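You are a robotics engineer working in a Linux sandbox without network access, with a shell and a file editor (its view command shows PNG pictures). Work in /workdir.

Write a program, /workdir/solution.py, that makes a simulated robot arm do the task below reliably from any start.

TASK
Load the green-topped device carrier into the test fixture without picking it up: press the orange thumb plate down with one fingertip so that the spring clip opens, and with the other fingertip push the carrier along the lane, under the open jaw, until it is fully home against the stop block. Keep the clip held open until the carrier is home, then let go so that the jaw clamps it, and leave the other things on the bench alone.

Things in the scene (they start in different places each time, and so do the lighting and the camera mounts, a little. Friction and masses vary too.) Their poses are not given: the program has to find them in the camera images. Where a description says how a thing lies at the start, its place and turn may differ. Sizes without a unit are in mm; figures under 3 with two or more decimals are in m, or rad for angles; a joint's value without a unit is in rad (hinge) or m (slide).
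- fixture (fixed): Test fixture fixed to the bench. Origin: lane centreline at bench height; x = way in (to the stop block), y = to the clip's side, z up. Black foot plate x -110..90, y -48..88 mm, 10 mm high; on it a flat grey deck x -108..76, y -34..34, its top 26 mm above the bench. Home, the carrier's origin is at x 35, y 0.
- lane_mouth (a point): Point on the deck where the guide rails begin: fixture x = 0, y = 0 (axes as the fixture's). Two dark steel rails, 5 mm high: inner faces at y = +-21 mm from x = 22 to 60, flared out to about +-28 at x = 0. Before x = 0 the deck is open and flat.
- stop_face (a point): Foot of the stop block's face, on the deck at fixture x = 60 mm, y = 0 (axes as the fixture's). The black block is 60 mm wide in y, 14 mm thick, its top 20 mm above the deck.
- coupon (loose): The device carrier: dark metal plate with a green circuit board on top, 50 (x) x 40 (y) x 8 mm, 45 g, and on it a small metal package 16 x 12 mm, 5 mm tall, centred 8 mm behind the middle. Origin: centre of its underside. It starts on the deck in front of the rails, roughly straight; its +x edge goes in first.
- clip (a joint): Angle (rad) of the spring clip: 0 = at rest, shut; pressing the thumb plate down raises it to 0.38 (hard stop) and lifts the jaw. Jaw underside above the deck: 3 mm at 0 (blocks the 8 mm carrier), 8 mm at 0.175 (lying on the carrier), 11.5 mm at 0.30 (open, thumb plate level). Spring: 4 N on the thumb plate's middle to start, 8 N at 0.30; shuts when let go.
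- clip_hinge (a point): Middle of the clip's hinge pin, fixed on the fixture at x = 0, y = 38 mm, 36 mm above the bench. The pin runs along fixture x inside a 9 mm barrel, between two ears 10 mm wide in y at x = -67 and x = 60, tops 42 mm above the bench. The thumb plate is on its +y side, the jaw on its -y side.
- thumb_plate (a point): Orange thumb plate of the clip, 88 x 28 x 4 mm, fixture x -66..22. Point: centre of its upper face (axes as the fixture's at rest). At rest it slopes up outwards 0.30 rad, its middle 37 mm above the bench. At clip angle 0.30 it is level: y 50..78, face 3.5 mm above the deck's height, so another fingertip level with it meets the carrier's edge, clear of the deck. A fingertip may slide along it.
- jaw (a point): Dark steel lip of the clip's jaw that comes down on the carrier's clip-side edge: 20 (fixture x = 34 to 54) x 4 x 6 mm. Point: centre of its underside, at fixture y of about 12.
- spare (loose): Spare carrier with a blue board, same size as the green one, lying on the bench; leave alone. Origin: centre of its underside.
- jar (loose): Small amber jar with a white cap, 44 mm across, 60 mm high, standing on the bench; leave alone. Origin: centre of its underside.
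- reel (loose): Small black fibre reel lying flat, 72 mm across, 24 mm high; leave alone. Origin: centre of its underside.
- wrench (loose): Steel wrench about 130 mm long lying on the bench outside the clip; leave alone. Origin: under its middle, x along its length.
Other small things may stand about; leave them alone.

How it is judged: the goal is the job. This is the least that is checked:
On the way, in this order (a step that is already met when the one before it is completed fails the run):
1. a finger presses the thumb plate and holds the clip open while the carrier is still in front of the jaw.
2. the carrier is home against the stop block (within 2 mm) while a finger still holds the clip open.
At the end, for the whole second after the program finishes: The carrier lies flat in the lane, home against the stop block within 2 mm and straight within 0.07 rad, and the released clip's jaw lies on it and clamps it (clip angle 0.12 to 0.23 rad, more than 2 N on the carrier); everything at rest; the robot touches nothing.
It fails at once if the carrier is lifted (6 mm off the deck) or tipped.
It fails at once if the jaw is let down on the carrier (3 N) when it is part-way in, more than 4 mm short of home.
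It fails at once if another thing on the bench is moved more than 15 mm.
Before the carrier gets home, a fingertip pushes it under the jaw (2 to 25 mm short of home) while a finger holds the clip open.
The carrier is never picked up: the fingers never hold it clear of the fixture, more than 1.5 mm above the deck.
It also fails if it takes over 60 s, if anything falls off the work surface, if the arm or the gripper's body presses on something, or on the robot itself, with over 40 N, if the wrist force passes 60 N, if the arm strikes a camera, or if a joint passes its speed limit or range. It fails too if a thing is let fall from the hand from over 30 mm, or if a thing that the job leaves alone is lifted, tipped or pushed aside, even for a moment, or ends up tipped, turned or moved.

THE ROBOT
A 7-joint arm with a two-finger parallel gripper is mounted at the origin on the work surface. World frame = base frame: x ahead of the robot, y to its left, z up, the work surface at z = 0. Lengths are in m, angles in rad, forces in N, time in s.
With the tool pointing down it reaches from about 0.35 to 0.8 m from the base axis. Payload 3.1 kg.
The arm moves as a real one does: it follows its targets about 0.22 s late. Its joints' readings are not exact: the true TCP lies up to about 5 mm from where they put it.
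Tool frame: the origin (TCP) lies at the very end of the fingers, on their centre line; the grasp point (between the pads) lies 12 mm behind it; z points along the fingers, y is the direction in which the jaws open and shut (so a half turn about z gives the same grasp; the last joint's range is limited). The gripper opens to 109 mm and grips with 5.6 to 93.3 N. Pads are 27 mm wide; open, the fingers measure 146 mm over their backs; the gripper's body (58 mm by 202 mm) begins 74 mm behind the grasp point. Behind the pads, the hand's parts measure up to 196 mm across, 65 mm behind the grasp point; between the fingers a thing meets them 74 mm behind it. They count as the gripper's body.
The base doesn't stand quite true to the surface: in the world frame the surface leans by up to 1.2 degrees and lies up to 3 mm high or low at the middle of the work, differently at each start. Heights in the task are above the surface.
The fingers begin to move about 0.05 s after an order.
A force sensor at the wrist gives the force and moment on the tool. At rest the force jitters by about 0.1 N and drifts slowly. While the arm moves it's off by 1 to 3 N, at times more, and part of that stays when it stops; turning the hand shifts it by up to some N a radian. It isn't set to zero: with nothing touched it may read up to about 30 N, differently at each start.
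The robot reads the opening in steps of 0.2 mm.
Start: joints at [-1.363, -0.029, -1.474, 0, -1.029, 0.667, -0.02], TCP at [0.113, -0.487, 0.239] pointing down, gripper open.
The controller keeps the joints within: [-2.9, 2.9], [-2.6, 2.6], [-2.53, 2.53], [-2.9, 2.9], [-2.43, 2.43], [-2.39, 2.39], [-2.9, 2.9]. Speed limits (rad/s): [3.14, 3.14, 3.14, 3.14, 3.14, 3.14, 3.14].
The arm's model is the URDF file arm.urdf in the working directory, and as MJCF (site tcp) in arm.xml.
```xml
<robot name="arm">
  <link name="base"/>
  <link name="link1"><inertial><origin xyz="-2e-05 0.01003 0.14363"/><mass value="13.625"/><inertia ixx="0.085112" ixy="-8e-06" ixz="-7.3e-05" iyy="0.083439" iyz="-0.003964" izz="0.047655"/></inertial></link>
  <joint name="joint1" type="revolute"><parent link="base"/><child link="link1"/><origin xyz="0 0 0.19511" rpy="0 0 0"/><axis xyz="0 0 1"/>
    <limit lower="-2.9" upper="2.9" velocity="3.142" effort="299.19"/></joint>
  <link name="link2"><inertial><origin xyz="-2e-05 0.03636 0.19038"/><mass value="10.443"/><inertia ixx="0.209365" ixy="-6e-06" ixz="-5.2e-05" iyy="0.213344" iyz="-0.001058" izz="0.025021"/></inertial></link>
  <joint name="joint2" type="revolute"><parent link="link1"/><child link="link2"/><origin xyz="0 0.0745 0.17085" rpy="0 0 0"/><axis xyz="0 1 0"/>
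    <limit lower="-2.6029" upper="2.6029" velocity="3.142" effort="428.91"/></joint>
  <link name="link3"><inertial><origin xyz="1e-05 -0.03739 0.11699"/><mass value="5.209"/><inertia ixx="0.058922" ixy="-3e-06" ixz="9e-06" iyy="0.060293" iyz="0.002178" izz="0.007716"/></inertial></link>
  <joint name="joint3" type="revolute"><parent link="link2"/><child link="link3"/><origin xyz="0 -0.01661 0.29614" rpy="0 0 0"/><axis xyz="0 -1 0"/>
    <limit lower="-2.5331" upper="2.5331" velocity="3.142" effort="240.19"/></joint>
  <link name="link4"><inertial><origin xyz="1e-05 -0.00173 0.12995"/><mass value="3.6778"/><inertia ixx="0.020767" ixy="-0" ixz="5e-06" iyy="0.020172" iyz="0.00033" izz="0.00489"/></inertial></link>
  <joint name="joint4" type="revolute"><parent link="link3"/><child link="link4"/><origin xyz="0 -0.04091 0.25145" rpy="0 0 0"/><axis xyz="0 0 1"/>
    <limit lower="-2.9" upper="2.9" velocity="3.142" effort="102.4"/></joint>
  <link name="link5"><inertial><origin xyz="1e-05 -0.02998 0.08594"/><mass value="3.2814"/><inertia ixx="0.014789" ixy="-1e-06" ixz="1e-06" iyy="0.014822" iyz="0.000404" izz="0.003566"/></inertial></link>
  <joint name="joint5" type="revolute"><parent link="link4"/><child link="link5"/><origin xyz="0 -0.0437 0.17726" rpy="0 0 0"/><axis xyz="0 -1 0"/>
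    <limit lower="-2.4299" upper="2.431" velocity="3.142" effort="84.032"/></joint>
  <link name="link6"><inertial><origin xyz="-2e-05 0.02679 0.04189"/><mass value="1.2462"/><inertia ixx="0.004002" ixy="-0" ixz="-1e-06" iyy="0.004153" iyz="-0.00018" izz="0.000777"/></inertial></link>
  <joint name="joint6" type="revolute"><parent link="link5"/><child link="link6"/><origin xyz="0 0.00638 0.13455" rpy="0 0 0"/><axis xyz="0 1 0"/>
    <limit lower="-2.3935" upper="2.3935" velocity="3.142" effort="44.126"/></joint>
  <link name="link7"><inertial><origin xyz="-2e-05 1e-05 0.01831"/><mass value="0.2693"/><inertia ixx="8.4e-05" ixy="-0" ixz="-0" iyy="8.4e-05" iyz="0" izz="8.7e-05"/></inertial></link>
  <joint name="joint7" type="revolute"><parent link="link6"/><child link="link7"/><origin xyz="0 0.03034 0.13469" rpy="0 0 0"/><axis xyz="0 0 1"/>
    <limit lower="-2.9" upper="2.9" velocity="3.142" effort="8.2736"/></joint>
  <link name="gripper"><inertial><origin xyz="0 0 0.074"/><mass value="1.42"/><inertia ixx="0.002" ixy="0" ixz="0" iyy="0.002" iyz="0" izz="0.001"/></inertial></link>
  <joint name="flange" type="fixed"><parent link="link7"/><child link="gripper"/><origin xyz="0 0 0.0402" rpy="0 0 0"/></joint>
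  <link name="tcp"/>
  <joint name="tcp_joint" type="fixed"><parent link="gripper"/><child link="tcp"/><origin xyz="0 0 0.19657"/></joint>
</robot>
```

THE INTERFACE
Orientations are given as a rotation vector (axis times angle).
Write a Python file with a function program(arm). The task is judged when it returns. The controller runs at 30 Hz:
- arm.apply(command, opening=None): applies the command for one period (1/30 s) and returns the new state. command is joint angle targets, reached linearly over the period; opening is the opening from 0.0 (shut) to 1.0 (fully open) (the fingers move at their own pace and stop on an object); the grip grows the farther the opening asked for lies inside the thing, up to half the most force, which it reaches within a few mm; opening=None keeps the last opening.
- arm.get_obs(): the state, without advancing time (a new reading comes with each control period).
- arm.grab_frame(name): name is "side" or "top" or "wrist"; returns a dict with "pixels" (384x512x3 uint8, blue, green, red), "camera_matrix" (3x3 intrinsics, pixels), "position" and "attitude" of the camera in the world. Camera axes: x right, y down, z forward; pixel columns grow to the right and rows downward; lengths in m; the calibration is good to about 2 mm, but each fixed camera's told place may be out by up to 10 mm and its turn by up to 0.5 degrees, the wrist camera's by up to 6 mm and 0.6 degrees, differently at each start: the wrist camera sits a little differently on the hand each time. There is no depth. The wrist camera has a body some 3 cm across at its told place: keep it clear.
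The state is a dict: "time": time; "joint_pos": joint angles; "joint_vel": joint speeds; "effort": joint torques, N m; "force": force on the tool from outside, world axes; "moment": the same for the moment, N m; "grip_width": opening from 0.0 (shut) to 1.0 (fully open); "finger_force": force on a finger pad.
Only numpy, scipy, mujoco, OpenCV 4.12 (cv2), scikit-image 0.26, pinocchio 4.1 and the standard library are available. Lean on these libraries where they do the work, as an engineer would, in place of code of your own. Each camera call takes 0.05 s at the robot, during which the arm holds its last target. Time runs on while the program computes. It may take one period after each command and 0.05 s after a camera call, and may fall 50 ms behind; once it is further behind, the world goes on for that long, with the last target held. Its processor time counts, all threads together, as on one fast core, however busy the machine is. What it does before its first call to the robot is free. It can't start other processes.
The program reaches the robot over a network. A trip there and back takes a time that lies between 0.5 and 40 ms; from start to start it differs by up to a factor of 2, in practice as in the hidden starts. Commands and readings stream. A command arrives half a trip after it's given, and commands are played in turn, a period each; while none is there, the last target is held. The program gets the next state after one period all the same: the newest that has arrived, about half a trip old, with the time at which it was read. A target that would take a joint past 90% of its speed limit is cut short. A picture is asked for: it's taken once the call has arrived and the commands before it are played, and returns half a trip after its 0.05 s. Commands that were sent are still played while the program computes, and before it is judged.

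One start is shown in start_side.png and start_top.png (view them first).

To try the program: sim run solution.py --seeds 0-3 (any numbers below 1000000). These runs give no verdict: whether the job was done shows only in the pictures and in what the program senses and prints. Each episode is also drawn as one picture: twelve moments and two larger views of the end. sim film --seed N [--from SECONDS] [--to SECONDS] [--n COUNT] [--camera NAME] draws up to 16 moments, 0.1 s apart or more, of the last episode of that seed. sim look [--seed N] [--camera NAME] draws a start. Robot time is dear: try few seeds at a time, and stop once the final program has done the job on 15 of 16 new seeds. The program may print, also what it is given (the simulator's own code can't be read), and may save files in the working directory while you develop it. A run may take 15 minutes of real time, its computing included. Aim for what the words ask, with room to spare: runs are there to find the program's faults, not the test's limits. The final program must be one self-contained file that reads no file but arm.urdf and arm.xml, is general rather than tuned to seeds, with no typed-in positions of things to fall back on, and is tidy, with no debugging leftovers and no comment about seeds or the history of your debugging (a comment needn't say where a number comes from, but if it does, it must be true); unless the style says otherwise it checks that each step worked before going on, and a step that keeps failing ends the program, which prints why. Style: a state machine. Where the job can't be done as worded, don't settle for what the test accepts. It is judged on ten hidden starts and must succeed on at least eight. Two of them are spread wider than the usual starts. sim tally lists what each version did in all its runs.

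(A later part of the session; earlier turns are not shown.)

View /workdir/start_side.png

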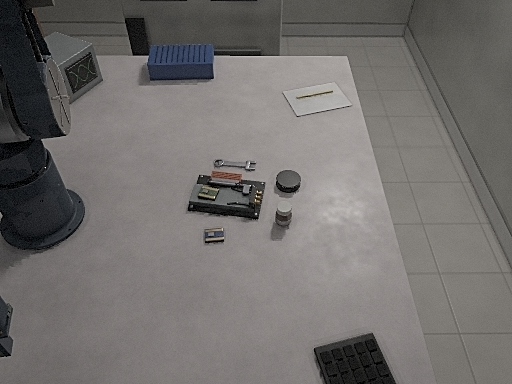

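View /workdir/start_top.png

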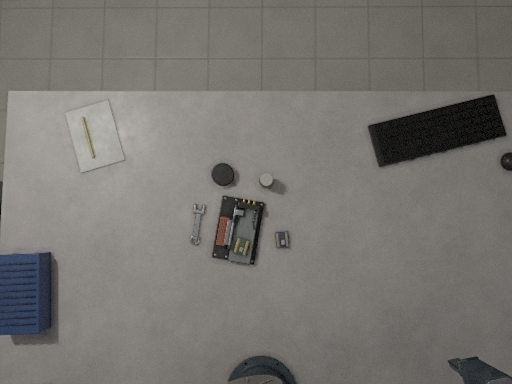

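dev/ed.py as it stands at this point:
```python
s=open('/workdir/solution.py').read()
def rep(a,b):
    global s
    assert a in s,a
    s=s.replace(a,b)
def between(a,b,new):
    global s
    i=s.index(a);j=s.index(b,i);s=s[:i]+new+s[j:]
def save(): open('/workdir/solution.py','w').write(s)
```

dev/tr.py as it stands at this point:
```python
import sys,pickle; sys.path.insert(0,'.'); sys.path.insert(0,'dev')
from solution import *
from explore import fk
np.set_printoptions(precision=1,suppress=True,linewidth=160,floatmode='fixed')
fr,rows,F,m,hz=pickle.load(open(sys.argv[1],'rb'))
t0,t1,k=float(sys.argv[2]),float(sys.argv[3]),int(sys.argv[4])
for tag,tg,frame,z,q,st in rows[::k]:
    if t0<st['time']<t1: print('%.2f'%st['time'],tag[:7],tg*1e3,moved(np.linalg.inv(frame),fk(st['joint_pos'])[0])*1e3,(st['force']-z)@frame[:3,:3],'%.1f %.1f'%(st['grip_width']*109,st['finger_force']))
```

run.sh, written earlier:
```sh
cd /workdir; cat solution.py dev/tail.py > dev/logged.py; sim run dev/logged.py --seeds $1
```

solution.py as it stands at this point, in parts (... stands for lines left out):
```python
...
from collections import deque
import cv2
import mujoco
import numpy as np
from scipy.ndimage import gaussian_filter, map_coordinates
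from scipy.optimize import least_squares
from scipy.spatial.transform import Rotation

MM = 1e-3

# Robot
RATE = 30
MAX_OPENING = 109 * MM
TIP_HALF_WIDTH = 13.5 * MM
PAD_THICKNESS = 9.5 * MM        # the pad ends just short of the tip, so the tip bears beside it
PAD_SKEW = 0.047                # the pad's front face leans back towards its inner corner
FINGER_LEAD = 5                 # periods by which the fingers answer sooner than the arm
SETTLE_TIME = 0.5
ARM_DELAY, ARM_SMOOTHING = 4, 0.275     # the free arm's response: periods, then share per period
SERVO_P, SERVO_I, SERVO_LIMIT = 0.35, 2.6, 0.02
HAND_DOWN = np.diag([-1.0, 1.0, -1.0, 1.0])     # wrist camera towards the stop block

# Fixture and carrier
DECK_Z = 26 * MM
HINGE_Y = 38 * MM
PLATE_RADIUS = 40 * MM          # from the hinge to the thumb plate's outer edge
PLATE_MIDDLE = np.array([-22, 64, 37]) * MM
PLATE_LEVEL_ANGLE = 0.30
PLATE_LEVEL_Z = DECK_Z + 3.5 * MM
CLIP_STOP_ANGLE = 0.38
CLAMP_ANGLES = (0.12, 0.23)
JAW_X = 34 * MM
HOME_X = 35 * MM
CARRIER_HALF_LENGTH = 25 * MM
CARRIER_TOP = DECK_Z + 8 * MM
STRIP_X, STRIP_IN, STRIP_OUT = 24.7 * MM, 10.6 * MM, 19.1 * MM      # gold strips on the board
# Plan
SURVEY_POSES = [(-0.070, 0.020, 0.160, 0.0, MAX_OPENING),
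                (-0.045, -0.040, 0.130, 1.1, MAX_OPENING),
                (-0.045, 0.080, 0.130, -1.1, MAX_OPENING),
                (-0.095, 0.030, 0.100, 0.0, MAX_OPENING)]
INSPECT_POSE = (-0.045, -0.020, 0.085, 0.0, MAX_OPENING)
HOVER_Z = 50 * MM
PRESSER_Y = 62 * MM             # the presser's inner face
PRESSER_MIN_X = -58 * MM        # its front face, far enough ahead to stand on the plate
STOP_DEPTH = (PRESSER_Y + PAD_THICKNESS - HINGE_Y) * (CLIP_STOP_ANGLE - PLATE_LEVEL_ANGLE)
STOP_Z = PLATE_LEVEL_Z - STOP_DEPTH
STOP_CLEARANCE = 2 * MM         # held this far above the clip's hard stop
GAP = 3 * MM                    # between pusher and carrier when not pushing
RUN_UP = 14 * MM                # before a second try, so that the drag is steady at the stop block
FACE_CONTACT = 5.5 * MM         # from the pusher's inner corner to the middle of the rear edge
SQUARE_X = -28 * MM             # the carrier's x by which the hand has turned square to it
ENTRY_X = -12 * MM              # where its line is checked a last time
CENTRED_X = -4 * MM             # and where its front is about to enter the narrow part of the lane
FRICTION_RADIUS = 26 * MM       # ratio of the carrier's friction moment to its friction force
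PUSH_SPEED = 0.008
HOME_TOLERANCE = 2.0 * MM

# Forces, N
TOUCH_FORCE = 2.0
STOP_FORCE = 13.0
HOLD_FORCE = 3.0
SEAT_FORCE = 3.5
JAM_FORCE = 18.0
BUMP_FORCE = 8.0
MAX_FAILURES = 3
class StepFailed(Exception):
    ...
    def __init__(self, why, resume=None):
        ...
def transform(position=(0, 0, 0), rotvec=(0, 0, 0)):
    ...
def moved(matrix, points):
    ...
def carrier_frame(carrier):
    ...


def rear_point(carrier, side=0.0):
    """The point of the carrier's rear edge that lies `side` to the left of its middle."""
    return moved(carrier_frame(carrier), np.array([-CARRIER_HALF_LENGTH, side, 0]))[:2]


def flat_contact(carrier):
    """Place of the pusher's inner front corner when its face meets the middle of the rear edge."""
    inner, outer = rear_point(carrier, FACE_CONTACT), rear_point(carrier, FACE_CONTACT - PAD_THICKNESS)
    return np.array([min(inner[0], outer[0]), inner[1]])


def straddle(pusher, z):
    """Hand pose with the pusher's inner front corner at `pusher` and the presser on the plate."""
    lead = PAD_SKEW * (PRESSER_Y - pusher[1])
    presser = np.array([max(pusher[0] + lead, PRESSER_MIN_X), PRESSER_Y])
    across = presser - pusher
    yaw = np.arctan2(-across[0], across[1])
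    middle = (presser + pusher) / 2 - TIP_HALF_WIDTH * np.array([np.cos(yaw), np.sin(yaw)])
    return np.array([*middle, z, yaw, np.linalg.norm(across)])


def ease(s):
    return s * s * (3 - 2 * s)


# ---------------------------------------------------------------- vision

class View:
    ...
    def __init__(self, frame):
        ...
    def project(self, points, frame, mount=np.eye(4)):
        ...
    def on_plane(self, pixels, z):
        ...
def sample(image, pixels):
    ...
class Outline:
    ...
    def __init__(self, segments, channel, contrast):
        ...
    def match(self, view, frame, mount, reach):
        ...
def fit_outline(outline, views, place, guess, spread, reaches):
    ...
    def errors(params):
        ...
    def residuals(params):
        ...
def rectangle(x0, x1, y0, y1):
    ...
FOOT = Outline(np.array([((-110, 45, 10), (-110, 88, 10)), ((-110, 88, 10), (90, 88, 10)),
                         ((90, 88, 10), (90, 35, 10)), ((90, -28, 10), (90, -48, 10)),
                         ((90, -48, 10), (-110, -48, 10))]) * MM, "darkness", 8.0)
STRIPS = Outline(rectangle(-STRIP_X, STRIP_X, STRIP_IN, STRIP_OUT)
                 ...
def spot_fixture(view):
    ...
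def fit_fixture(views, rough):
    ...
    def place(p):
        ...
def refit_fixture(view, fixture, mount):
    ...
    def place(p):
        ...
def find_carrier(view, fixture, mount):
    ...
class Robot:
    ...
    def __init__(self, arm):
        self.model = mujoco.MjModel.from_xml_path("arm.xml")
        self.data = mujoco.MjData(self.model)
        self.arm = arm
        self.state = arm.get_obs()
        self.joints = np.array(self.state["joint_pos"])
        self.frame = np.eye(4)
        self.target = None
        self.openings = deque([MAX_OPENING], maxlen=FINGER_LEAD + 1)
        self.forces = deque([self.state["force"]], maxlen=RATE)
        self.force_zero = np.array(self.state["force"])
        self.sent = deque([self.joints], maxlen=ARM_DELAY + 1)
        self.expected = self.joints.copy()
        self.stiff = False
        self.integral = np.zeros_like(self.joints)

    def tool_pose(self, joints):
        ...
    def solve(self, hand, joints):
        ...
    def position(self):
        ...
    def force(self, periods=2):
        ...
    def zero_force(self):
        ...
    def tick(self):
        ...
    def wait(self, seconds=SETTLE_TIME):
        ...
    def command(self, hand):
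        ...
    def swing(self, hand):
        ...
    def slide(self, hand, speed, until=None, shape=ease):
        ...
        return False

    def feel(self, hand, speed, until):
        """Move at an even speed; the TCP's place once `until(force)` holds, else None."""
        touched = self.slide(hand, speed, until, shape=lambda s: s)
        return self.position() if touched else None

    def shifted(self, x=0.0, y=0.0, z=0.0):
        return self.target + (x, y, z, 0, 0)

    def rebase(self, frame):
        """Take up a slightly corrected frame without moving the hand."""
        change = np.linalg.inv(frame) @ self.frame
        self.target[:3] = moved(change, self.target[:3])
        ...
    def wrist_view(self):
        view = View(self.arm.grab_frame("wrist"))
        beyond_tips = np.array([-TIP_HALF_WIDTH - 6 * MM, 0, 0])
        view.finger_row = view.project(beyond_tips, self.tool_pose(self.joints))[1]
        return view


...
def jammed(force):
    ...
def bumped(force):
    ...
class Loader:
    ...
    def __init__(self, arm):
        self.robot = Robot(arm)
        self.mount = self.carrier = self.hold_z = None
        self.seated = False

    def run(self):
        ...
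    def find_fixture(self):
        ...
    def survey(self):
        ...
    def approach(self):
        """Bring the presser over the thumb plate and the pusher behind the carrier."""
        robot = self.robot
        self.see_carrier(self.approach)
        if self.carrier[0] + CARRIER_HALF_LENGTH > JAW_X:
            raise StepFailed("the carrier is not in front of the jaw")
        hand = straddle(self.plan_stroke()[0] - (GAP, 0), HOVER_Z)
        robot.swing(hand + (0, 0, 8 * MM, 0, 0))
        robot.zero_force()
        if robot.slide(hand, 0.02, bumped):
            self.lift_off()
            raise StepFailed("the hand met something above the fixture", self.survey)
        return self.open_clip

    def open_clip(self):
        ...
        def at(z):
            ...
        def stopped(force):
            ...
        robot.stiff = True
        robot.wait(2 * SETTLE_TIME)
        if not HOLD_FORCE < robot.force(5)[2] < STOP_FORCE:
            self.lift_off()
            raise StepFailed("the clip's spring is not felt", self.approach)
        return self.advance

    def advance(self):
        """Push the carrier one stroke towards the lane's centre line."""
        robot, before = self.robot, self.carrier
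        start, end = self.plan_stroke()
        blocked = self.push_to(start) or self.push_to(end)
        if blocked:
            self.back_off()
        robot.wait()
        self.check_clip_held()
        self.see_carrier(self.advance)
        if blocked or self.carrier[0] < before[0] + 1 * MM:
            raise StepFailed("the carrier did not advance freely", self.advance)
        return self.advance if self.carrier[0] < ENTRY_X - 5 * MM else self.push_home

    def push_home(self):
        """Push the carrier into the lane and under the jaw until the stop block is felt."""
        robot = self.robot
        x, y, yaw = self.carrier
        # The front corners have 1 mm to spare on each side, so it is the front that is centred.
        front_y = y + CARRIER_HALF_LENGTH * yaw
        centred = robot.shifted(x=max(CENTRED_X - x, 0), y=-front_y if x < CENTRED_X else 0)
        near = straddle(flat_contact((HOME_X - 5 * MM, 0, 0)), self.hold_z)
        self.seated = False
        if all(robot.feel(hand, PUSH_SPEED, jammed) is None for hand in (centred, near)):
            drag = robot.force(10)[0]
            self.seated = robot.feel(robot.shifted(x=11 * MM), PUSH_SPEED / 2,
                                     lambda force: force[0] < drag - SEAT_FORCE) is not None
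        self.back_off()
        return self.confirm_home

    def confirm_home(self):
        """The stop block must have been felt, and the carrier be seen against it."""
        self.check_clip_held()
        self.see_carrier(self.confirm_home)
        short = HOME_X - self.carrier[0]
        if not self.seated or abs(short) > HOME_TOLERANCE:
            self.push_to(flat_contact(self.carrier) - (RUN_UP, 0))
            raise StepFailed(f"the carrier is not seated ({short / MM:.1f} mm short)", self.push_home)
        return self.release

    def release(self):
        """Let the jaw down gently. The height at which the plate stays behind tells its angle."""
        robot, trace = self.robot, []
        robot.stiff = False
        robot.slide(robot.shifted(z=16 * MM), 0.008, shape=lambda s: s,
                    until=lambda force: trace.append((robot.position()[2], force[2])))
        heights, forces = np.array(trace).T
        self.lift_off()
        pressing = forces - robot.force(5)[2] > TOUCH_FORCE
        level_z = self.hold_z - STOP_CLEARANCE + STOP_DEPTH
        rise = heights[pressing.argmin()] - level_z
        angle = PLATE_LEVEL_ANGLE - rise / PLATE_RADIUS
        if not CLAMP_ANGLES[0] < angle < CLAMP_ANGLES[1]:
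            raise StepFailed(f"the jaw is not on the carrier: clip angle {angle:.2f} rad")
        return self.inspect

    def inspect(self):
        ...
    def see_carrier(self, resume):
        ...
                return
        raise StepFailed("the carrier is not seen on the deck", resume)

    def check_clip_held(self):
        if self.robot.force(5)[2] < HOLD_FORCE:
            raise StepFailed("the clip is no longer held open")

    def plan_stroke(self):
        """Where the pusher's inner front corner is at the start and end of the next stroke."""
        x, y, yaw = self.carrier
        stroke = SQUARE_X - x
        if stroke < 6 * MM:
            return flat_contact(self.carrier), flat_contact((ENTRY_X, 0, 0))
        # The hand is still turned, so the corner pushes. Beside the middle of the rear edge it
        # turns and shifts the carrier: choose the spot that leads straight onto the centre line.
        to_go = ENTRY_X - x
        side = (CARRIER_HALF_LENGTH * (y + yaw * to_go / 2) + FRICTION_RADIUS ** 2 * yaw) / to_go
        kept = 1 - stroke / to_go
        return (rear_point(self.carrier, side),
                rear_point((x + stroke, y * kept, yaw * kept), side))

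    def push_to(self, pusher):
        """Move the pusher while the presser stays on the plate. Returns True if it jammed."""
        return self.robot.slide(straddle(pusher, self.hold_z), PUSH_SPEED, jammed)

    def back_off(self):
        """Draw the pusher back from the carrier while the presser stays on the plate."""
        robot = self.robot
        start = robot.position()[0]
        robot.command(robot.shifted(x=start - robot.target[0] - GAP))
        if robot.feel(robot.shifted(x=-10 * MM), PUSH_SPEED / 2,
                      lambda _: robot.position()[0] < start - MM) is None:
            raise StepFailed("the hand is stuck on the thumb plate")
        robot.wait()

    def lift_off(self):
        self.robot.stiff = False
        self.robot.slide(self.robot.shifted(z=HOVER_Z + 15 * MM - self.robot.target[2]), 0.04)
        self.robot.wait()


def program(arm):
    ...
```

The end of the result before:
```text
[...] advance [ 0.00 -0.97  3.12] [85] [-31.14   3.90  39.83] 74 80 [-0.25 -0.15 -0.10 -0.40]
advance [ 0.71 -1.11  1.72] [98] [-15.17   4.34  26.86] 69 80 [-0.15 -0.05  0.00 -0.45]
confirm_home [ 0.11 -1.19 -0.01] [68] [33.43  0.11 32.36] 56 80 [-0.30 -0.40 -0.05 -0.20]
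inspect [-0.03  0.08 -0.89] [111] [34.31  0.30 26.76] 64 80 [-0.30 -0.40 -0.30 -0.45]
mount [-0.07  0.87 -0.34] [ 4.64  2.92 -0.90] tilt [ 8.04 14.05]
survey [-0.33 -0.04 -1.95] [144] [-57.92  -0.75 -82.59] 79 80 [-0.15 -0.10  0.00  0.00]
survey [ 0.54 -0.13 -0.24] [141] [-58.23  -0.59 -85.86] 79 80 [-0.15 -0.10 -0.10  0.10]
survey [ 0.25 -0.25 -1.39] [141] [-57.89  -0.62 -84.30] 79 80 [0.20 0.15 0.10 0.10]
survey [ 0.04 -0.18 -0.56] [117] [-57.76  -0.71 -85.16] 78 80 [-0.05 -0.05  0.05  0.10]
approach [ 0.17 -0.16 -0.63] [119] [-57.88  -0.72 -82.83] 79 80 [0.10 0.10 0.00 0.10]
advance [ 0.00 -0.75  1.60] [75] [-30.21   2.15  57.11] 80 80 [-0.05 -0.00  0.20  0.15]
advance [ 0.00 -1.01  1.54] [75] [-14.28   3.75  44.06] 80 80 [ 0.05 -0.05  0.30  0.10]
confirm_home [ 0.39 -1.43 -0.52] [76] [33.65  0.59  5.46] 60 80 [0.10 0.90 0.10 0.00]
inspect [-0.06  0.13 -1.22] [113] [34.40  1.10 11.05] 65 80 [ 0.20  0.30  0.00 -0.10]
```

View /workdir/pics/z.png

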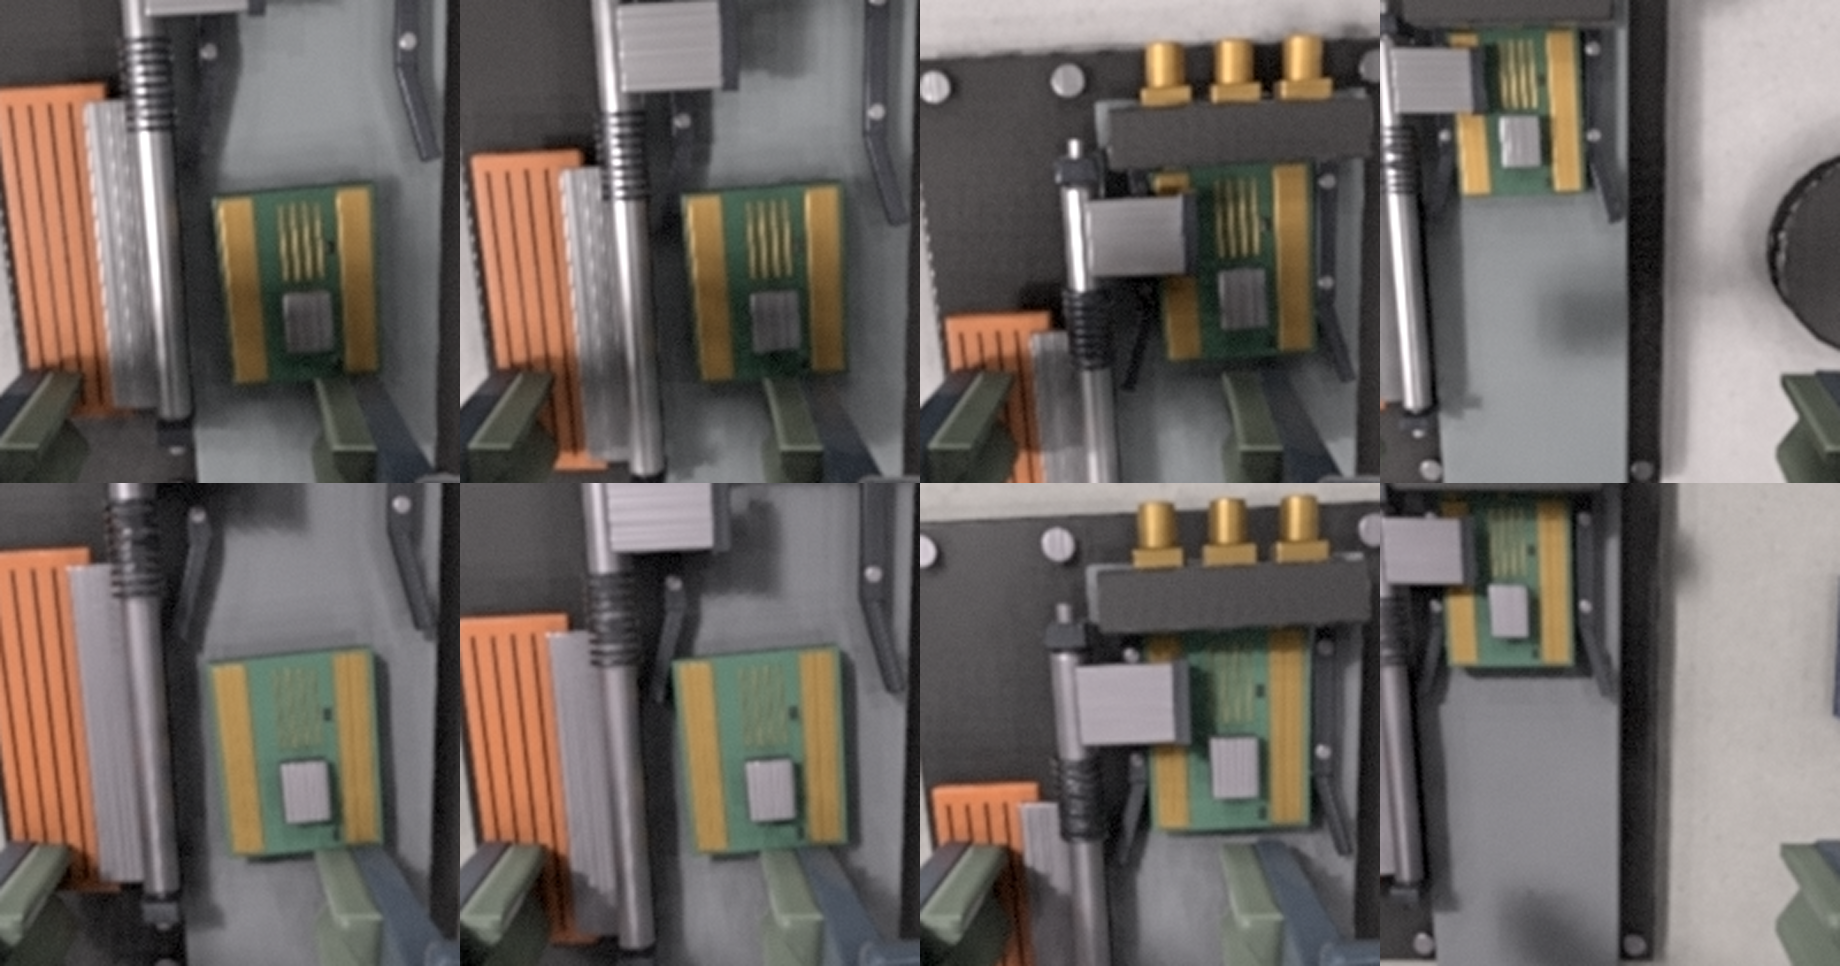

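```bash
cd /workdir; cat > dev/t3.py <<'E'
import sys,pickle; sys.path.insert(0,'.')
from solution import *
import solution as S
np.set_printoptions(precision=2,suppress=True,linewidth=160,floatmode='fixed')
for fn in sys.argv[1:]:
  fr,rows,F,m,hz=pickle.load(open(fn,'rb'))
  V=[View(f) for f in fr[1:]]
  for v in V: v.finger_row=208
  F,m=fit_fixture(V[:4],F); c=find_carrier(V[3],F,m)
  p,n=fit_outline(STRIPS,V[:4],lambda p:(F@carrier_frame(p)@transform((0,0,p[3])),m),np.r_[c,0],(.005,.005,.1,.005),(4,3));print('z',p*1e3,'hold',hz*1e3)
  for f,v in list(zip(fr[1:],V))[4:]:
    out=[]
    for sp in ([1e-3,1e-3,1e-6,1e-6,1e-6,.005],[1e-3,1e-3,1e-3,1e-6,1e-6,.005],[1e-3,1e-3,1e-3,.004,.004,.005]):
        p,n=fit_outline(FOOT,[v],lambda p:(F@transform(p[:3],p[3:]),m),np.zeros(6),sp,(5,3))
        c=find_carrier(v,F@transform(p[:3],p[3:]),m); out+=[p[:3]*1e3,c*1e3]
    print(f['tag'][:7],*out)
E
python dev/t3.py data/r_214341.pkl data/r_21446?.pkl
```

```text
z [-51.12  -0.63 -25.85  -0.20] hold 30.88111463941464
approac [-0.00  0.10 -0.00] [-50.89  -0.76 -25.43] [-0.00  0.10 -0.01] [-50.89  -0.77 -25.42] [ 0.00  0.09 -0.01] [-50.87  -0.76 -25.48]
advance [ 0.00 -0.76  0.00] [-34.50   1.80  39.63] [ 0.00 -0.77  0.37] [-34.42   1.84  39.93] [ 0.00 -0.77  0.36] [-34.37   1.83  40.13]
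advance [ 0.21 -1.15  0.00] [-8.49  1.67 47.12] [ 0.04 -1.19  0.58] [-8.23  1.75 46.79] [ 0.03 -1.18  0.53] [-8.19  1.73 47.35]
push_ho [-0.15 -1.65  0.00] [34.19  0.66 -2.99] [-0.23 -1.75  0.84] [34.41  0.88 -0.82] [-0.23 -1.75  0.81] [34.43  0.87 -1.00]
push_ho [-0.17 -1.67  0.00] [34.15  0.68 -4.49] [-0.26 -1.75  0.82] [34.43  0.85 -2.03] [-0.25 -1.75  0.78] [34.46  0.84 -1.91]
push_ho [-0.20 -1.67  0.00] [34.24  0.72 -5.67] [-0.27 -1.78  0.88] [34.46  0.94 -2.85] [-0.27 -1.78  0.81] [34.48  0.92 -2.17]
push_ho [-0.09 -1.62  0.00] [34.19  0.68 -5.11] [-0.19 -1.70  0.82] [34.43  0.89 -2.97] [-0.19 -1.70  0.79] [34.48  0.86 -3.89]
inspect [-0.39  0.12  0.00] [34.66  1.24 -0.02] [-0.58  0.00  1.05] [34.84  1.28  4.63] [-0.54 -0.00  1.09] [34.73  1.32  4.50]
z [ -42.29    2.27 -110.68    3.18] hold 33.35405118054164
approac [-0.00  0.05  0.00] [ -42.79    1.95 -105.31] [0.00 0.12 0.54] [ -42.73    1.95 -106.76] [0.00 0.12 0.53] [ -42.75    1.95 -106.56]
advance [ 0.00 -0.01  0.00] [-31.69   4.26  39.36] [-0.00  0.11  0.94] [-31.48   4.20  40.90] [-0.00  0.10  0.91] [-31.47   4.21  41.05]
advance [ 0.21 -0.23  0.00] [-15.24   4.75  27.19] [-0.13 -0.02  1.02] [-14.68   4.63  28.96] [-0.13 -0.04  0.95] [-14.65   4.65  28.39]
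confirm [-0.34 -0.40  0.00] [33.35  0.53 30.93] [-0.40 -0.18  0.87] [33.55  0.43 31.53] [-0.39 -0.18  0.82] [33.57  0.44 31.48]
inspect [-0.53  1.08  0.00] [34.29  0.62 27.54] [-0.65  1.03  0.44] [34.41  0.64 27.83] [-0.64  1.03  0.56] [34.31  0.62 28.21]
z [-57.69  -0.28 -84.40   0.61] hold 29.050793581163152
approac [ 0.00 -0.02 -0.00] [-57.68  -0.36 -82.64] [ 0.00 -0.01 -0.12] [-57.69  -0.38 -82.38] [ 0.00 -0.01 -0.12] [-57.69  -0.38 -82.51]
advance [ 0.00 -0.66  0.00] [-30.19   2.57  57.72] [ 0.00 -0.69  0.25] [-30.16   2.61  58.15] [ 0.00 -0.70  0.25] [-30.08   2.60  58.27]
advance [ 0.00 -0.93  0.00] [-14.20   4.18  44.55] [ 0.00 -0.97  0.47] [-14.17   4.25  45.34] [ 0.00 -0.97  0.40] [-14.02   4.24  46.01]
confirm [ 0.39 -1.41  0.00] [33.58  1.03  5.62] [ 0.31 -1.45  0.57] [33.94  1.16  5.43] [ 0.31 -1.45  0.51] [34.00  1.15  5.50]
inspect [-0.14  0.21  0.00] [34.50  1.56 10.23] [-0.26  0.15  0.45] [34.63  1.58 11.88] [-0.23  0.15  0.53] [34.49  1.59 11.97]
```

```bash
cd /workdir; PYTHONPATH=dev python - <<'E'
from ed import *
between("TIP_HALF_WIDTH =","FINGER_LEAD",'''PAD_FRONT = 11.5 * MM           # how far a pad's inner front corner lies ahead of the TCP
PAD_THICKNESS = 9.5 * MM        # the finger's own tip lies outside of this, and stands proud
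FACE_SKEW = 0.085               # so that an edge lying on pad and tip is turned by this much
''')
s2=None
import ed
ed.s=ed.s.replace("-TIP_HALF_WIDTH - 6 * MM","-PAD_FRONT - 8 * MM").replace("TIP_HALF_WIDTH","PAD_FRONT").replace("PAD_SKEW","FACE_SKEW")
between("PRESSER_Y = 62","FRICTION_RADIUS",'''PRESSER_Y = 62 * MM             # the presser's inner front corner
PRESSER_MIN_X = -56 * MM        # far enough ahead to stand on the plate
STOP_DEPTH = (PRESSER_Y + PAD_THICKNESS - HINGE_Y) * (CLIP_STOP_ANGLE - PLATE_LEVEL_ANGLE)
STOP_Z = PLATE_LEVEL_Z - STOP_DEPTH
STOP_CLEARANCE = 2 * MM         # held this far above the clip's hard stop
GAP = 4 * MM                    # between pusher and carrier on the way down
RUN_UP = 14 * MM                # before a second try, so that the drag is steady at the stop block
FACE_CONTACT = 5 * MM           # from the pusher's inner corner to the middle of the rear edge
SQUARE_X = -28 * MM             # the carrier's x by which the hand has turned square to it
ENTRY_X = -6 * MM               # and where its front is about to enter the narrow part of the lane
STROKE = 13 * MM                # longest push between two looks once the hand is square
MAX_SLOPE = 0.2                 # sideways per forwards, with the carrier staying on the face
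CLEAR_TURN = 0.12               # turn of the hand that takes the pusher off the carrier
''')
between("def flat_contact","def straddle","")
rep('''def ease(s)''','''def pusher_corner(hand):
    return moved(transform(hand[:3], (0, 0, hand[3])), np.array([PAD_FRONT, -hand[4] / 2, 0]))[:2]


def ease(s)''')
rep("hand = straddle(self.plan_stroke()[0] - (GAP, 0), HOVER_Z)","hand = straddle(self.plan_stroke()[0], HOVER_Z) - (GAP, 0, 0, 0, 0)")
between("    def advance","    def release",'''    def advance(self):
        """Push the carrier one stroke towards the lane's centre line."""
        robot, before = self.robot, self.carrier
        start, end = self.plan_stroke()
        # Never reverse on the plate needlessly: the change of friction upsets the hand's height.
        start[0] = max(start[0], pusher_corner(robot.target)[0])
        blocked = self.push_to(start) or self.push_to(end)
        if blocked:
            self.back_off(GAP)
        robot.wait()
        self.check_clip_held()
        self.see_carrier(self.advance)
        if blocked or self.carrier[0] < before[0] + 1 * MM:
            raise StepFailed("the carrier did not advance freely", self.advance)
        return self.advance if self.carrier[0] < ENTRY_X - 4 * MM else self.push_home

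    def push_home(self):
        """Push the carrier along the lane and under the jaw until the stop block is felt."""
        robot = self.robot
        near = straddle(rear_point((HOME_X - 5 * MM, 0, 0), FACE_CONTACT), self.hold_z)
        if robot.feel(near, PUSH_SPEED, jammed) is not None:
            self.back_off(RUN_UP)
            raise StepFailed("the carrier jammed in the lane", self.push_home)
        drag, trim = robot.force(10)[0], robot.integral
        seat = robot.feel(robot.shifted(x=11 * MM), PUSH_SPEED / 2,
                          lambda force: force[0] < drag - SEAT_FORCE)
        if seat is None:
            raise StepFailed("the stop block is not felt")
        # Drop the extra push, then turn the wrist: that frees the pusher without reversing the arm.
        robot.integral = trim
        robot.command(robot.shifted(x=seat[0] - robot.target[0] - 0.5 * MM))
        robot.slide(robot.shifted(yaw=-CLEAR_TURN), PUSH_SPEED)
        robot.wait()
        return self.confirm_home

    def confirm_home(self):
        """See that what stopped the carrier was the stop block."""
        self.check_clip_held()
        self.see_carrier(self.confirm_home)
        short = HOME_X - self.carrier[0]
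        if abs(short) > HOME_TOLERANCE:
            self.back_off(RUN_UP)
            raise StepFailed(f"the carrier stopped {short / MM:.1f} mm short", self.push_home)
        return self.release

''')
rep("HOME_TOLERANCE = 2.0 * MM","HOME_TOLERANCE = 2.5 * MM       # for the steep view from above the stop block")
rep("        self.seated = False\n","")
rep('''    def shifted(self, x=0.0, y=0.0, z=0.0):
        return self.target + (x, y, z, 0, 0)''','''    def shifted(self, x=0.0, z=0.0, yaw=0.0):
        return self.target + (x, 0, z, yaw, 0)''')
between("    def plan_stroke","    def push_to",'''    def plan_stroke(self):
        """Where the pusher's inner front corner is at the start and end of the next stroke."""
        x, y, yaw = self.carrier
        to_go = max(ENTRY_X - x, 2 * MM)
        if x < SQUARE_X - 6 * MM:
            # The hand is still turned, so the corner pushes. Beside the middle of the rear edge
            # it turns and shifts the carrier: choose the spot that leads onto the centre line.
            side = (CARRIER_HALF_LENGTH * (y + yaw * to_go / 2) + FRICTION_RADIUS ** 2 * yaw) / to_go
            kept = (ENTRY_X - SQUARE_X) / to_go
            return rear_point(self.carrier, side), rear_point((SQUARE_X, y * kept, yaw * kept), side)
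        # The face squares the carrier about its rear edge, so it is that edge which is centred.
        start = rear_point(self.carrier, FACE_CONTACT)
        stroke = to_go / np.ceil(to_go / STROKE)
        sideways = np.clip(-rear_point(self.carrier)[1], -MAX_SLOPE * stroke, MAX_SLOPE * stroke)
        return start, start + (stroke, sideways)

''')
between("    def back_off","    def lift_off",'''    def back_off(self, distance):
        """Draw the pusher back from the carrier while the presser stays on the plate."""
        robot = self.robot
        robot.command(robot.shifted(x=robot.position()[0] - robot.target[0]))
        back = straddle(pusher_corner(robot.target) - (distance, 0), self.hold_z)
        robot.slide(back, PUSH_SPEED / 2)
        robot.wait()

''')
save()
E
sh dev/run.sh 3-4;  f=$(ls -t data/r_*|head -1); python dev/tr.py $f 15.5 38 5
```

```text
seed 3: ran (37.79 s, 0.23 s of it while the program computed)
  peaks (forces smoothed over 0.04 s; joint_speed as a share of its limit): {'wrist_N': 16.75, 'joint_speed': 0.65}
  printed:
      find_fixture t=0.0 car None hand None F [0. 0. 0.]
      survey t=8.5 car None hand [-95.  30. 100.   0. 109.] F [-0.2 -0.  -0.1]
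      approach t=10.7 car [-57.8  -0.7 -81.8] hand [ -84.    34.9   50.  -403.1   68.6] F [ 0.1 -0.1 -0.1]
      open_clip t=16.3 car [-57.8  -0.7 -81.8] hand [ -84.    34.9   29.1 -403.1   68.6] F [-0.4 -3.8  7.1]
      advance t=19.6 car [-27.9   0.7   5. ] hand [-61.7  31.8  29.1 -87.3  64.1] F [-3.4  3.7  5.3]
      advance t=22.0 car [-17.4   2.3   4. ] hand [-50.9  34.8  29.1 -86.6  57.2] F [-5.7 -0.5  6.5]
      advance t=24.2 car [-7.   1.6 17.9] hand [-40.9  34.4  29.1 -82.8  57.2] F [-6.1  0.6  6.5]
      push_home t=31.8 car [-7.   1.6 17.9] hand [  -0.5   34.5   29.1 -204.8   57.2] F [-3.5  2.4  6. ]
      confirm_home t=31.8 car [33.9  0.9 -3.4] hand [  -0.    34.8   29.1 -203.6   57.2] F [-3.5  2.4  6. ]
      release t=34.9 car [33.9  0.9 -3.4] hand [  -0.    34.8   65.  -203.6   57.2] F [ 0.2  0.1 -0.3]
      inspect t=36.4 car [34.5  1.5  2.1] hand [-44.8 -21.3  85.   -0.  109. ] F [0.  0.1 0. ]
    The carrier is home and clamped.
    data/r_214636.pkl
seed 4: ran (36.16 s, 0.29 s of it while the program computed)
  peaks (forces smoothed over 0.04 s; joint_speed as a share of its limit): {'wrist_N': 15.63, 'joint_speed': 0.65}
  printed:
      find_fixture t=0.0 car None hand None F [0. 0. 0.]
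      survey t=8.6 car None hand [-95.  30. 100.   0. 109.] F [ 0.5 -0.  -0.1]
      approach t=10.9 car [-42.   -1.2 -79.7] hand [ -76.9   31.7   50.  -171.5   65.4] F [ 0.  -0.   0.2]
      open_clip t=15.7 car [-42.   -1.2 -79.7] hand [ -76.9   31.7   36.7 -171.5   65.4] F [ 0.3 -0.6  6.3]
      advance t=18.1 car [-28.1   1.3   8.4] hand [-61.8  31.   36.7 -85.9  65. ] F [-4.6  1.6  5.7]
      advance t=20.6 car [-17.4   2.   16.7] hand [-51.1  34.7  36.7 -85.3  57.2] F [-5.2 -0.1  6.2]
      advance t=22.8 car [-6.7  1.9  9.1] hand [-40.4  34.6  36.7 -85.5  57.2] F [-5.3  1.   6.2]
      push_home t=30.3 car [-6.7  1.9  9.1] hand [  -0.2   34.5   36.7 -204.8   57.2] F [-3.4  0.2  6.1]
      confirm_home t=30.3 car [34.1  1.   0.9] hand [   0.1   34.8   36.7 -204.5   57.2] F [-3.4  0.2  6.1]
      release t=33.2 car [34.1  1.   0.9] hand [   0.1   34.8   65.  -204.5   57.2] F [ 0.1 -0.  -0.2]
      inspect t=34.7 car [34.9  1.2  3. ] hand [-44.2 -21.2  85.    1.8 109. ] F [0.3 0.1 0. ]
    The carrier is home and clamped.
    data/r_214636.pkl
seed 3 drawn, picture: /workdir/pics/film_7_3.png
seed 4 drawn, picture: /workdir/pics/film_7_4.png
2 run
15.58 open_cl [ -84.0   34.9   29.1 -403.1   68.6] [-83.7  34.3  27.5] [-1.9 -3.3  7.9] 68.5 3.8
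15.75 open_cl [ -84.0   34.9   29.1 -403.1   68.6] [-83.8  34.4  28.2] [-1.2 -3.3  7.4] 68.5 3.6
15.92 open_cl [ -84.0   34.9   29.1 -403.1   68.6] [-83.8  34.5  28.6] [-0.8 -3.5  7.1] 68.5 3.5
16.08 open_cl [ -84.0   34.9   29.1 -403.1   68.6] [-83.8  34.5  28.8] [-0.6 -3.3  6.9] 68.5 3.5
16.25 open_cl [ -84.0   34.9   29.1 -403.1   68.6] [-83.8  34.6  29.0] [-0.5 -3.9  7.0] 68.5 3.5
16.42 advance [ -83.3   34.9   29.1 -403.1   68.6] [-83.8  34.6  29.1] [-0.6 -4.2  7.1] 68.5 3.5
16.58 advance [ -81.4   34.9   29.1 -403.1   68.6] [-83.7  34.7  29.5] [-1.2 -4.2  6.6] 68.5 3.4
16.75 advance [ -80.1   34.9   29.1 -403.1   68.6] [-83.7  34.8  29.7] [-2.4 -5.1  6.8] 68.5 3.4
16.92 advance [ -79.9   34.9   29.1 -400.1   68.6] [-83.3  35.0  29.0] [-3.7 -4.0  7.2] 68.5 3.6
17.08 advance [ -79.2   34.8   29.1 -388.6   68.4] [-82.6  35.5  28.5] [-4.3 -2.9  7.1] 68.5 3.5
17.25 advance [ -78.1   34.5   29.1 -370.0   68.2] [-81.5  35.9  28.5] [-4.8 -1.5  6.3] 68.5 3.2
17.42 advance [ -76.7   34.2   29.1 -345.5   67.8] [-80.4  35.8  28.5] [-5.6 -1.6  6.3] 68.3 3.3
17.58 advance [ -75.1   33.9   29.1 -316.5   67.4] [-78.3  35.7  28.7] [-5.7 -0.5  5.8] 68.1 3.2
17.75 advance [ -73.2   33.5   29.1 -284.5   67.0] [-75.9  35.5  28.9] [-4.8 -0.3  5.7] 67.6 3.0
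17.92 advance [ -71.3   33.1   29.1 -250.8   66.5] [-74.1  35.1  28.9] [-5.1  0.3  5.5] 67.2 3.0
18.08 advance [ -69.4   32.7   29.1 -216.8   66.0] [-72.1  34.6  28.9] [-5.1  1.2  5.5] 66.7 3.0
18.25 advance [ -67.5   32.2   29.1 -183.9   65.5] [-69.9  33.8  28.9] [-4.2  2.1  5.1] 66.3 2.9
18.42 advance [ -65.8   31.9   29.1 -153.5   65.1] [-67.7  33.1  29.0] [-4.5  2.6  5.2] 65.8 2.8
18.58 advance [ -64.2   31.5   29.1 -127.1   64.7] [-65.9  32.4  29.1] [-3.8  2.7  4.9] 65.4 2.8
18.75 advance [ -63.0   31.3   29.1 -105.9   64.4] [-64.3  31.9  29.1] [-3.8  3.0  4.9] 64.9 2.8
18.92 advance [-62.2  31.1  29.1 -91.4  64.2] [-63.1  31.6  29.1] [-3.7  3.1  5.5] 64.7 2.9
19.08 advance [-61.8  31.0  29.1 -85.0  64.1] [-62.2  31.3  29.1] [-3.6  3.2  5.4] 64.5 2.9
19.25 advance [-61.8  31.0  29.1 -84.8  64.1] [-61.7  31.2  29.1] [-3.5  3.3  5.5] 64.2 2.9
19.42 advance [-61.8  31.0  29.1 -84.8  64.1] [-61.5  31.1  29.1] [-3.4  3.4  5.5] 64.2 2.9
19.58 advance [-61.8  31.0  29.1 -84.8  64.1] [-61.5  31.1  29.1] [-3.4  3.7  5.2] 64.2 2.9
19.83 advance [-61.8  32.4  29.1 -86.8  62.6] [-61.4  31.8  29.1] [-3.3  3.8  5.3] 64.2 2.8
20.00 advance [-61.9  33.9  29.1 -85.5  58.8] [-61.4  31.8  29.1] [-3.3  4.0  5.5] 64.0 2.8
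20.17 advance [-62.0  34.8  29.1 -84.8  56.6] [-60.9  32.3  29.2] [-2.2  4.0  5.3] 61.5 2.8
20.33 advance [-61.5  34.7  29.1 -84.8  56.7] [-60.6  33.8  29.2] [-1.8  4.5  5.3] 57.9 2.8
20.50 advance [-60.3  34.7  29.1 -84.8  56.7] [-60.5  34.4  29.2] [-1.5  3.4  5.4] 56.8 2.9
20.67 advance [-58.7  34.7  29.1 -84.8  56.8] [-60.5  34.4  29.3] [-1.8  2.8  5.3] 56.8 2.9
20.83 advance [-56.7  34.6  29.1 -84.8  56.9] [-60.4  34.4  29.2] [-3.2  2.4  6.1] 56.8 3.2
21.00 advance [-54.7  34.6  29.1 -84.8  57.0] [-60.3  34.3  28.7] [-5.3  1.6  6.8] 56.8 3.5
21.17 advance [-53.0  34.5  29.1 -84.8  57.1] [-58.4  34.1  28.3] [-5.4  0.8  6.4] 57.0 3.4
21.33 advance [-51.6  34.5  29.1 -84.8  57.2] [-54.5  33.9  28.8] [-5.4  0.8  5.9] 57.0 3.3
21.50 advance [-51.0  34.5  29.1 -84.8  57.2] [-52.4  33.9  28.9] [-5.3  0.7  6.2] 57.2 3.3
21.67 advance [-51.0  34.5  29.1 -84.8  57.2] [-51.3  33.9  29.0] [-5.4  0.7  6.2] 57.2 3.3
21.83 advance [-51.0  34.5  29.1 -84.8  57.2] [-51.1  33.9  29.0] [-5.7 -0.0  6.4] 57.2 3.3
22.00 advance [-51.0  34.5  29.1 -84.8  57.2] [-51.1  33.9  29.0] [-5.7 -0.7  6.4] 57.2 3.4
22.25 advance [-51.1  35.4  29.1 -85.3  55.6] [-51.0  34.3  29.0] [-5.8 -1.2  6.4] 57.2 3.5
22.42 advance [-50.9  35.6  29.1 -84.8  55.0] [-50.7  34.6  29.1] [-5.3 -1.7  6.9] 57.0 3.5
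22.58 advance [-50.0  35.5  29.1 -84.8  55.2] [-50.7  35.4  29.1] [-5.0 -1.1  6.5] 55.2 3.4
22.75 advance [-48.6  35.3  29.1 -84.8  55.5] [-50.6  35.5  29.1] [-5.9 -1.3  6.4] 55.0 3.4
22.92 advance [-46.7  35.1  29.1 -84.8  55.9] [-49.2  35.7  29.2] [-5.7 -0.3  6.9] 55.2 3.5
23.08 advance [-44.8  34.9  29.1 -84.8  56.3] [-47.8  35.6  29.0] [-5.8  0.3  6.7] 55.6 3.5
23.25 advance [-42.9  34.8  29.1 -84.8  56.6] [-45.7  35.4  29.0] [-5.7  0.7  6.7] 56.1 3.5
23.42 advance [-41.4  34.6  29.1 -84.8  56.9] [-43.7  35.3  29.0] [-5.7  0.5  6.7] 56.3 3.5
23.58 advance [-40.3  34.5  29.1 -84.8  57.1] [-42.0  35.1  29.0] [-6.0  0.4  6.9] 56.8 3.7
23.75 advance [-40.1  34.5  29.1 -84.8  57.2] [-40.9  34.9  29.0] [-6.1  0.6  6.9] 57.0 3.7
23.92 advance [-40.1  34.5  29.1 -84.8  57.2] [-40.0  34.9  29.0] [-6.0  0.7  6.8] 57.2 3.5
24.08 advance [-40.1  34.5  29.1 -84.8  57.2] [-40.0  34.9  29.0] [-5.9  0.7  6.6] 57.2 3.5
24.34 push_ho [-40.6  34.4  29.1 -82.8  57.2] [-40.8  34.8  29.0] [-6.0  0.6  6.4] 57.2 3.5
24.51 push_ho [-39.3  34.4  29.1 -82.8  57.2] [-40.8  34.8  29.0] [-6.2  0.5  6.4] 57.2 3.4
24.68 push_ho [-37.9  34.4  29.1 -82.9  57.2] [-39.0  34.7  29.2] [-4.9  0.9  5.7] 57.2 3.2
24.84 push_ho [-36.6  34.4  29.1 -83.0  57.2] [-38.2  34.6  29.1] [-5.3  1.2  5.7] 57.2 3.3
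25.01 push_ho [-35.2  34.4  29.1 -83.1  57.2] [-37.9  34.5  29.0] [-6.7  1.7  7.3] 57.2 3.8
25.18 push_ho [-33.9  34.4  29.1 -83.1  57.2] [-37.7  34.4  28.9] [-8.6  1.7  8.6] 57.2 4.7
25.34 push_ho [-32.6  34.4  29.1 -83.2  57.2] [-34.1  34.2  29.0] [-4.4  1.0  5.9] 57.2 3.2
25.51 push_ho [-31.2  34.4  29.1 -83.3  57.2] [-32.3  34.1  29.2] [-6.7  0.3  7.1] 57.2 3.6
25.68 push_ho [-29.9  34.4  29.1 -83.4  57.2] [-30.7  34.1  29.2] [-5.7  0.2  7.0] 57.2 3.5
25.84 push_ho [-28.6  34.4  29.1 -83.4  57.2] [-30.5  34.1  29.0] [-6.1 -0.1  6.9] 57.2 3.7
26.01 push_ho [-27.2  34.4  29.1 -83.5  57.2] [-28.6  34.2  29.1] [-5.4  0.2  6.1] 57.2 3.4
26.18 push_ho [-25.9  34.4  29.1 -83.6  57.2] [-27.9  34.3  29.0] [-5.7  0.3  7.0] 57.2 3.6
26.34 push_ho [-24.6  34.4  29.1 -83.7  57.2] [-26.1  34.3  29.0] [-5.4  0.2  6.3] 57.2 3.5
26.51 push_ho [-23.2  34.4  29.1 -83.7  57.2] [-25.4  34.3  29.0] [-6.1  0.3  6.9] 57.2 3.6
26.68 push_ho [-21.9  34.4  29.1 -83.8  57.2] [-23.4  34.4  29.0] [-5.4  0.4  6.2] 57.2 3.4
26.84 push_ho [-20.6  34.5  29.1 -83.9  57.2] [-22.5  34.4  29.0] [-6.0  0.3  7.0] 57.2 3.6
27.01 push_ho [-19.2  34.5  29.1 -84.0  57.2] [-21.2  34.4  29.0] [-6.0  0.4  7.0] 57.2 3.6
27.18 push_ho [-17.9  34.5  29.1 -84.0  57.2] [-19.8  34.3  29.0] [-5.8  0.1  6.9] 57.2 3.7
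27.34 push_ho [-16.6  34.5  29.1 -84.1  57.2] [-18.4  34.3  29.0] [-6.1  0.3  6.9] 57.2 3.6
27.51 push_ho [-15.2  34.5  29.1 -84.2  57.2] [-17.1  34.3  29.0] [-6.0  0.5  6.9] 57.2 3.6
27.68 push_ho [-13.9  34.5  29.1 -84.3  57.2] [-15.8  34.3  29.0] [-6.3  0.2  7.1] 57.2 3.7
27.84 push_ho [-12.6  34.5  29.1 -84.3  57.2] [-14.5  34.3  29.0] [-6.2  0.3  7.0] 57.2 3.7
28.01 push_ho [-11.2  34.5  29.1 -84.4  57.2] [-13.2  34.3  29.0] [-6.2  0.1  7.1] 57.2 3.8
28.18 push_ho [ -9.9  34.5  29.1 -84.5  57.2] [-11.8  34.3  29.0] [-6.2  0.2  7.2] 57.2 3.8
28.34 push_ho [ -8.6  34.5  29.1 -84.5  57.2] [-10.5  34.3  29.0] [-6.5  0.2  7.5] 57.2 3.9
28.51 push_ho [ -7.2  34.5  29.1 -84.6  57.2] [-9.2 34.3 29.0] [-6.3  0.4  7.3] 57.2 3.9
28.68 push_ho [ -5.9  34.5  29.1 -84.7  57.2] [-7.9 34.3 29.0] [-6.6 -0.1  7.3] 57.2 3.9
28.84 push_ho [ -4.6  34.5  29.1 -84.8  57.2] [-6.5 34.3 29.0] [-6.7 -0.1  7.1] 57.2 3.9
29.01 push_ho [ -3.6  34.5  29.1 -84.8  57.2] [-5.2 34.3 29.0] [-6.7 -0.3  7.2] 57.2 3.9
29.18 push_ho [ -3.0  34.5  29.1 -84.8  57.2] [-4.0 34.3 29.0] [-6.5 -0.7  6.9] 57.2 3.9
29.34 push_ho [ -2.3  34.5  29.1 -84.8  57.2] [-3.5 34.4 29.0] [-7.2 -0.9  7.9] 57.2 4.2
29.51 push_ho [ -1.6  34.5  29.1 -84.8  57.2] [-1.9 34.5 29.0] [-5.4 -0.4  6.4] 57.2 3.4
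29.68 push_ho [ -1.0  34.5  29.1 -84.8  57.2] [-1.1 34.6 29.2] [-5.6 -0.1  6.8] 57.2 3.6
29.84 push_ho [ -0.3  34.5  29.1 -84.8  57.2] [-1.1 34.6 29.1] [-6.2 -0.4  7.2] 57.2 3.7
30.01 push_ho [  0.4  34.5  29.1 -84.8  57.2] [-0.6 34.6 29.0] [-6.1 -0.4  6.8] 57.2 3.7
30.18 push_ho [  1.1  34.5  29.1 -84.8  57.2] [-0.3 34.6 29.0] [-6.8 -0.3  7.9] 57.2 4.0
30.34 push_ho [  1.7  34.5  29.1 -84.8  57.2] [-0.0 34.6 29.0] [-7.6 -0.5  8.7] 57.2 4.6
30.51 push_ho [  2.4  34.5  29.1 -84.8  57.2] [-0.0 34.6 29.0] [-9.2 -0.5  9.8] 57.2 5.2
30.68 push_ho [ -0.5  34.5  29.1 -84.8  57.2] [-0.0 34.6 28.9] [-10.8  -0.5  11.3] 57.2 6.1
30.84 push_ho [  -0.5   34.5   29.1 -107.4   57.2] [-0.0 34.6 28.7] [-9.9 -0.9 10.8] 57.2 5.7
31.01 push_ho [  -0.5   34.5   29.1 -154.8   57.2] [ 0.4 34.8 28.6] [-7.7  0.0  7.6] 57.2 4.5
31.18 push_ho [  -0.5   34.5   29.1 -195.9   57.2] [ 1.5 35.0 28.8] [-5.5  1.6  6.1] 57.2 3.4
31.34 push_ho [  -0.5   34.5   29.1 -204.8   57.2] [ 2.1 35.0 29.4] [-4.3  1.9  5.8] 57.2 3.1
31.51 push_ho [  -0.5   34.5   29.1 -204.8   57.2] [ 1.8 35.1 29.4] [-4.2  2.3  5.9] 57.2 3.1
31.68 push_ho [  -0.5   34.5   29.1 -204.8   57.2] [ 1.5 35.2 29.3] [-3.6  2.6  5.9] 57.2 3.1
31.93 release [  -0.0   34.8   29.6 -203.6   57.2] [ 2.0 35.5 29.4] [-2.5  2.6  5.7] 57.2 3.0
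32.09 release [  -0.0   34.8   30.9 -203.6   57.2] [ 2.0 35.5 29.5] [-1.7  2.3  5.7] 57.2 3.0
32.26 release [  -0.0   34.8   32.3 -203.6   57.2] [ 2.0 35.6 29.6] [-0.1  2.5  5.7] 57.2 3.0
32.42 release [  -0.0   34.8   33.6 -203.6   57.2] [ 1.9 35.6 29.8] [1.5 2.4 5.7] 57.2 2.9
32.59 release [  -0.0   34.8   34.9 -203.6   57.2] [ 1.9 35.7 30.4] [2.4 2.8 5.2] 57.2 2.7
32.76 release [  -0.0   34.8   36.3 -203.6   57.2] [ 1.6 35.7 31.6] [3.1 2.2 4.4] 57.2 2.3
32.92 release [  -0.0   34.8   37.6 -203.6   57.2] [ 0.9 35.6 34.4] [3.3 1.3 4.1] 57.2 2.0
33.09 release [  -0.0   34.8   38.9 -203.6   57.2] [-1.2 35.3 36.0] [1.0 0.1 1.9] 57.2 0.9
33.26 release [  -0.0   34.8   40.3 -203.6   57.2] [-2.7 35.4 36.7] [ 0.1  0.2 -0.2] 57.2 0.0
33.42 release [  -0.0   34.8   41.6 -203.6   57.2] [-0.8 34.9 39.2] [ 0.2 -0.3 -0.0] 57.2 0.0
33.59 release [  -0.0   34.8   42.9 -203.6   57.2] [-0.4 34.8 40.8] [ 0.2  0.0 -0.2] 57.2 0.0
33.76 release [  -0.0   34.8   44.3 -203.6   57.2] [-0.2 34.7 42.2] [ 0.4 -0.0 -0.2] 57.2 0.0
33.92 release [  -0.0   34.8   46.0 -203.6   57.2] [-0.1 34.7 43.6] [ 0.2  0.0 -0.3] 57.2 0.0
34.09 release [  -0.0   34.8   54.0 -203.6   57.2] [-0.3 34.8 45.1] [ 0.2 -0.1 -0.5] 57.2 0.0
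34.26 release [  -0.0   34.8   62.9 -203.6   57.2] [-0.5 34.8 50.5] [ 0.1  0.0 -0.8] 57.2 0.0
34.42 release [  -0.0   34.8   65.0 -203.6   57.2] [ 0.6 34.7 59.5] [-0.2  0.1  0.2] 57.2 0.0
34.59 release [  -0.0   34.8   65.0 -203.6   57.2] [ 0.6 34.7 64.0] [0.3 0.0 0.0] 57.2 0.0
34.76 release [  -0.0   34.8   65.0 -203.6   57.2] [-0.4 34.8 64.2] [ 0.3  0.0 -0.4] 57.2 0.0
34.92 inspect [-45.0 -20.0  85.0   0.0 109.0] [-0.2 34.8 64.6] [ 0.2  0.1 -0.1] 57.2 0.0
35.09 inspect [-45.0 -20.0  85.0   0.0 109.0] [-0.5 34.2 65.4] [ 0.2  0.6 -0.2] 57.2 0.0
35.26 inspect [-45.0 -20.0  85.0   0.0 109.0] [-5.7 27.2 68.3] [ 0.6  0.9 -0.5] 78.9 0.0
35.42 inspect [-45.0 -20.0  85.0   0.0 109.0] [-16.0  13.2  73.6] [0.3 0.7 0.0] 106.5 0.0
35.59 inspect [-45.0 -20.0  85.0   0.0 109.0] [-28.4  -2.6  79.8] [-0.0 -0.1  0.3] 109.0 0.0
35.76 inspect [-45.0 -20.0  85.0   0.0 109.0] [-38.8 -14.7  84.5] [-0.2 -0.5  0.2] 109.0 0.0
35.92 inspect [-45.0 -20.0  85.0   0.0 109.0] [-42.9 -19.2  85.7] [0.1 0.5 0.3] 109.0 0.0
36.09 inspect [-45.0 -20.0  85.0   0.0 109.0] [-44.7 -19.6  84.8] [0.3 0.4 0.3] 109.0 0.0
36.26 inspect [-45.0 -20.0  85.0   0.0 109.0] [-44.9 -19.7  84.8] [0.1 0.2 0.1] 109.0 0.0
```

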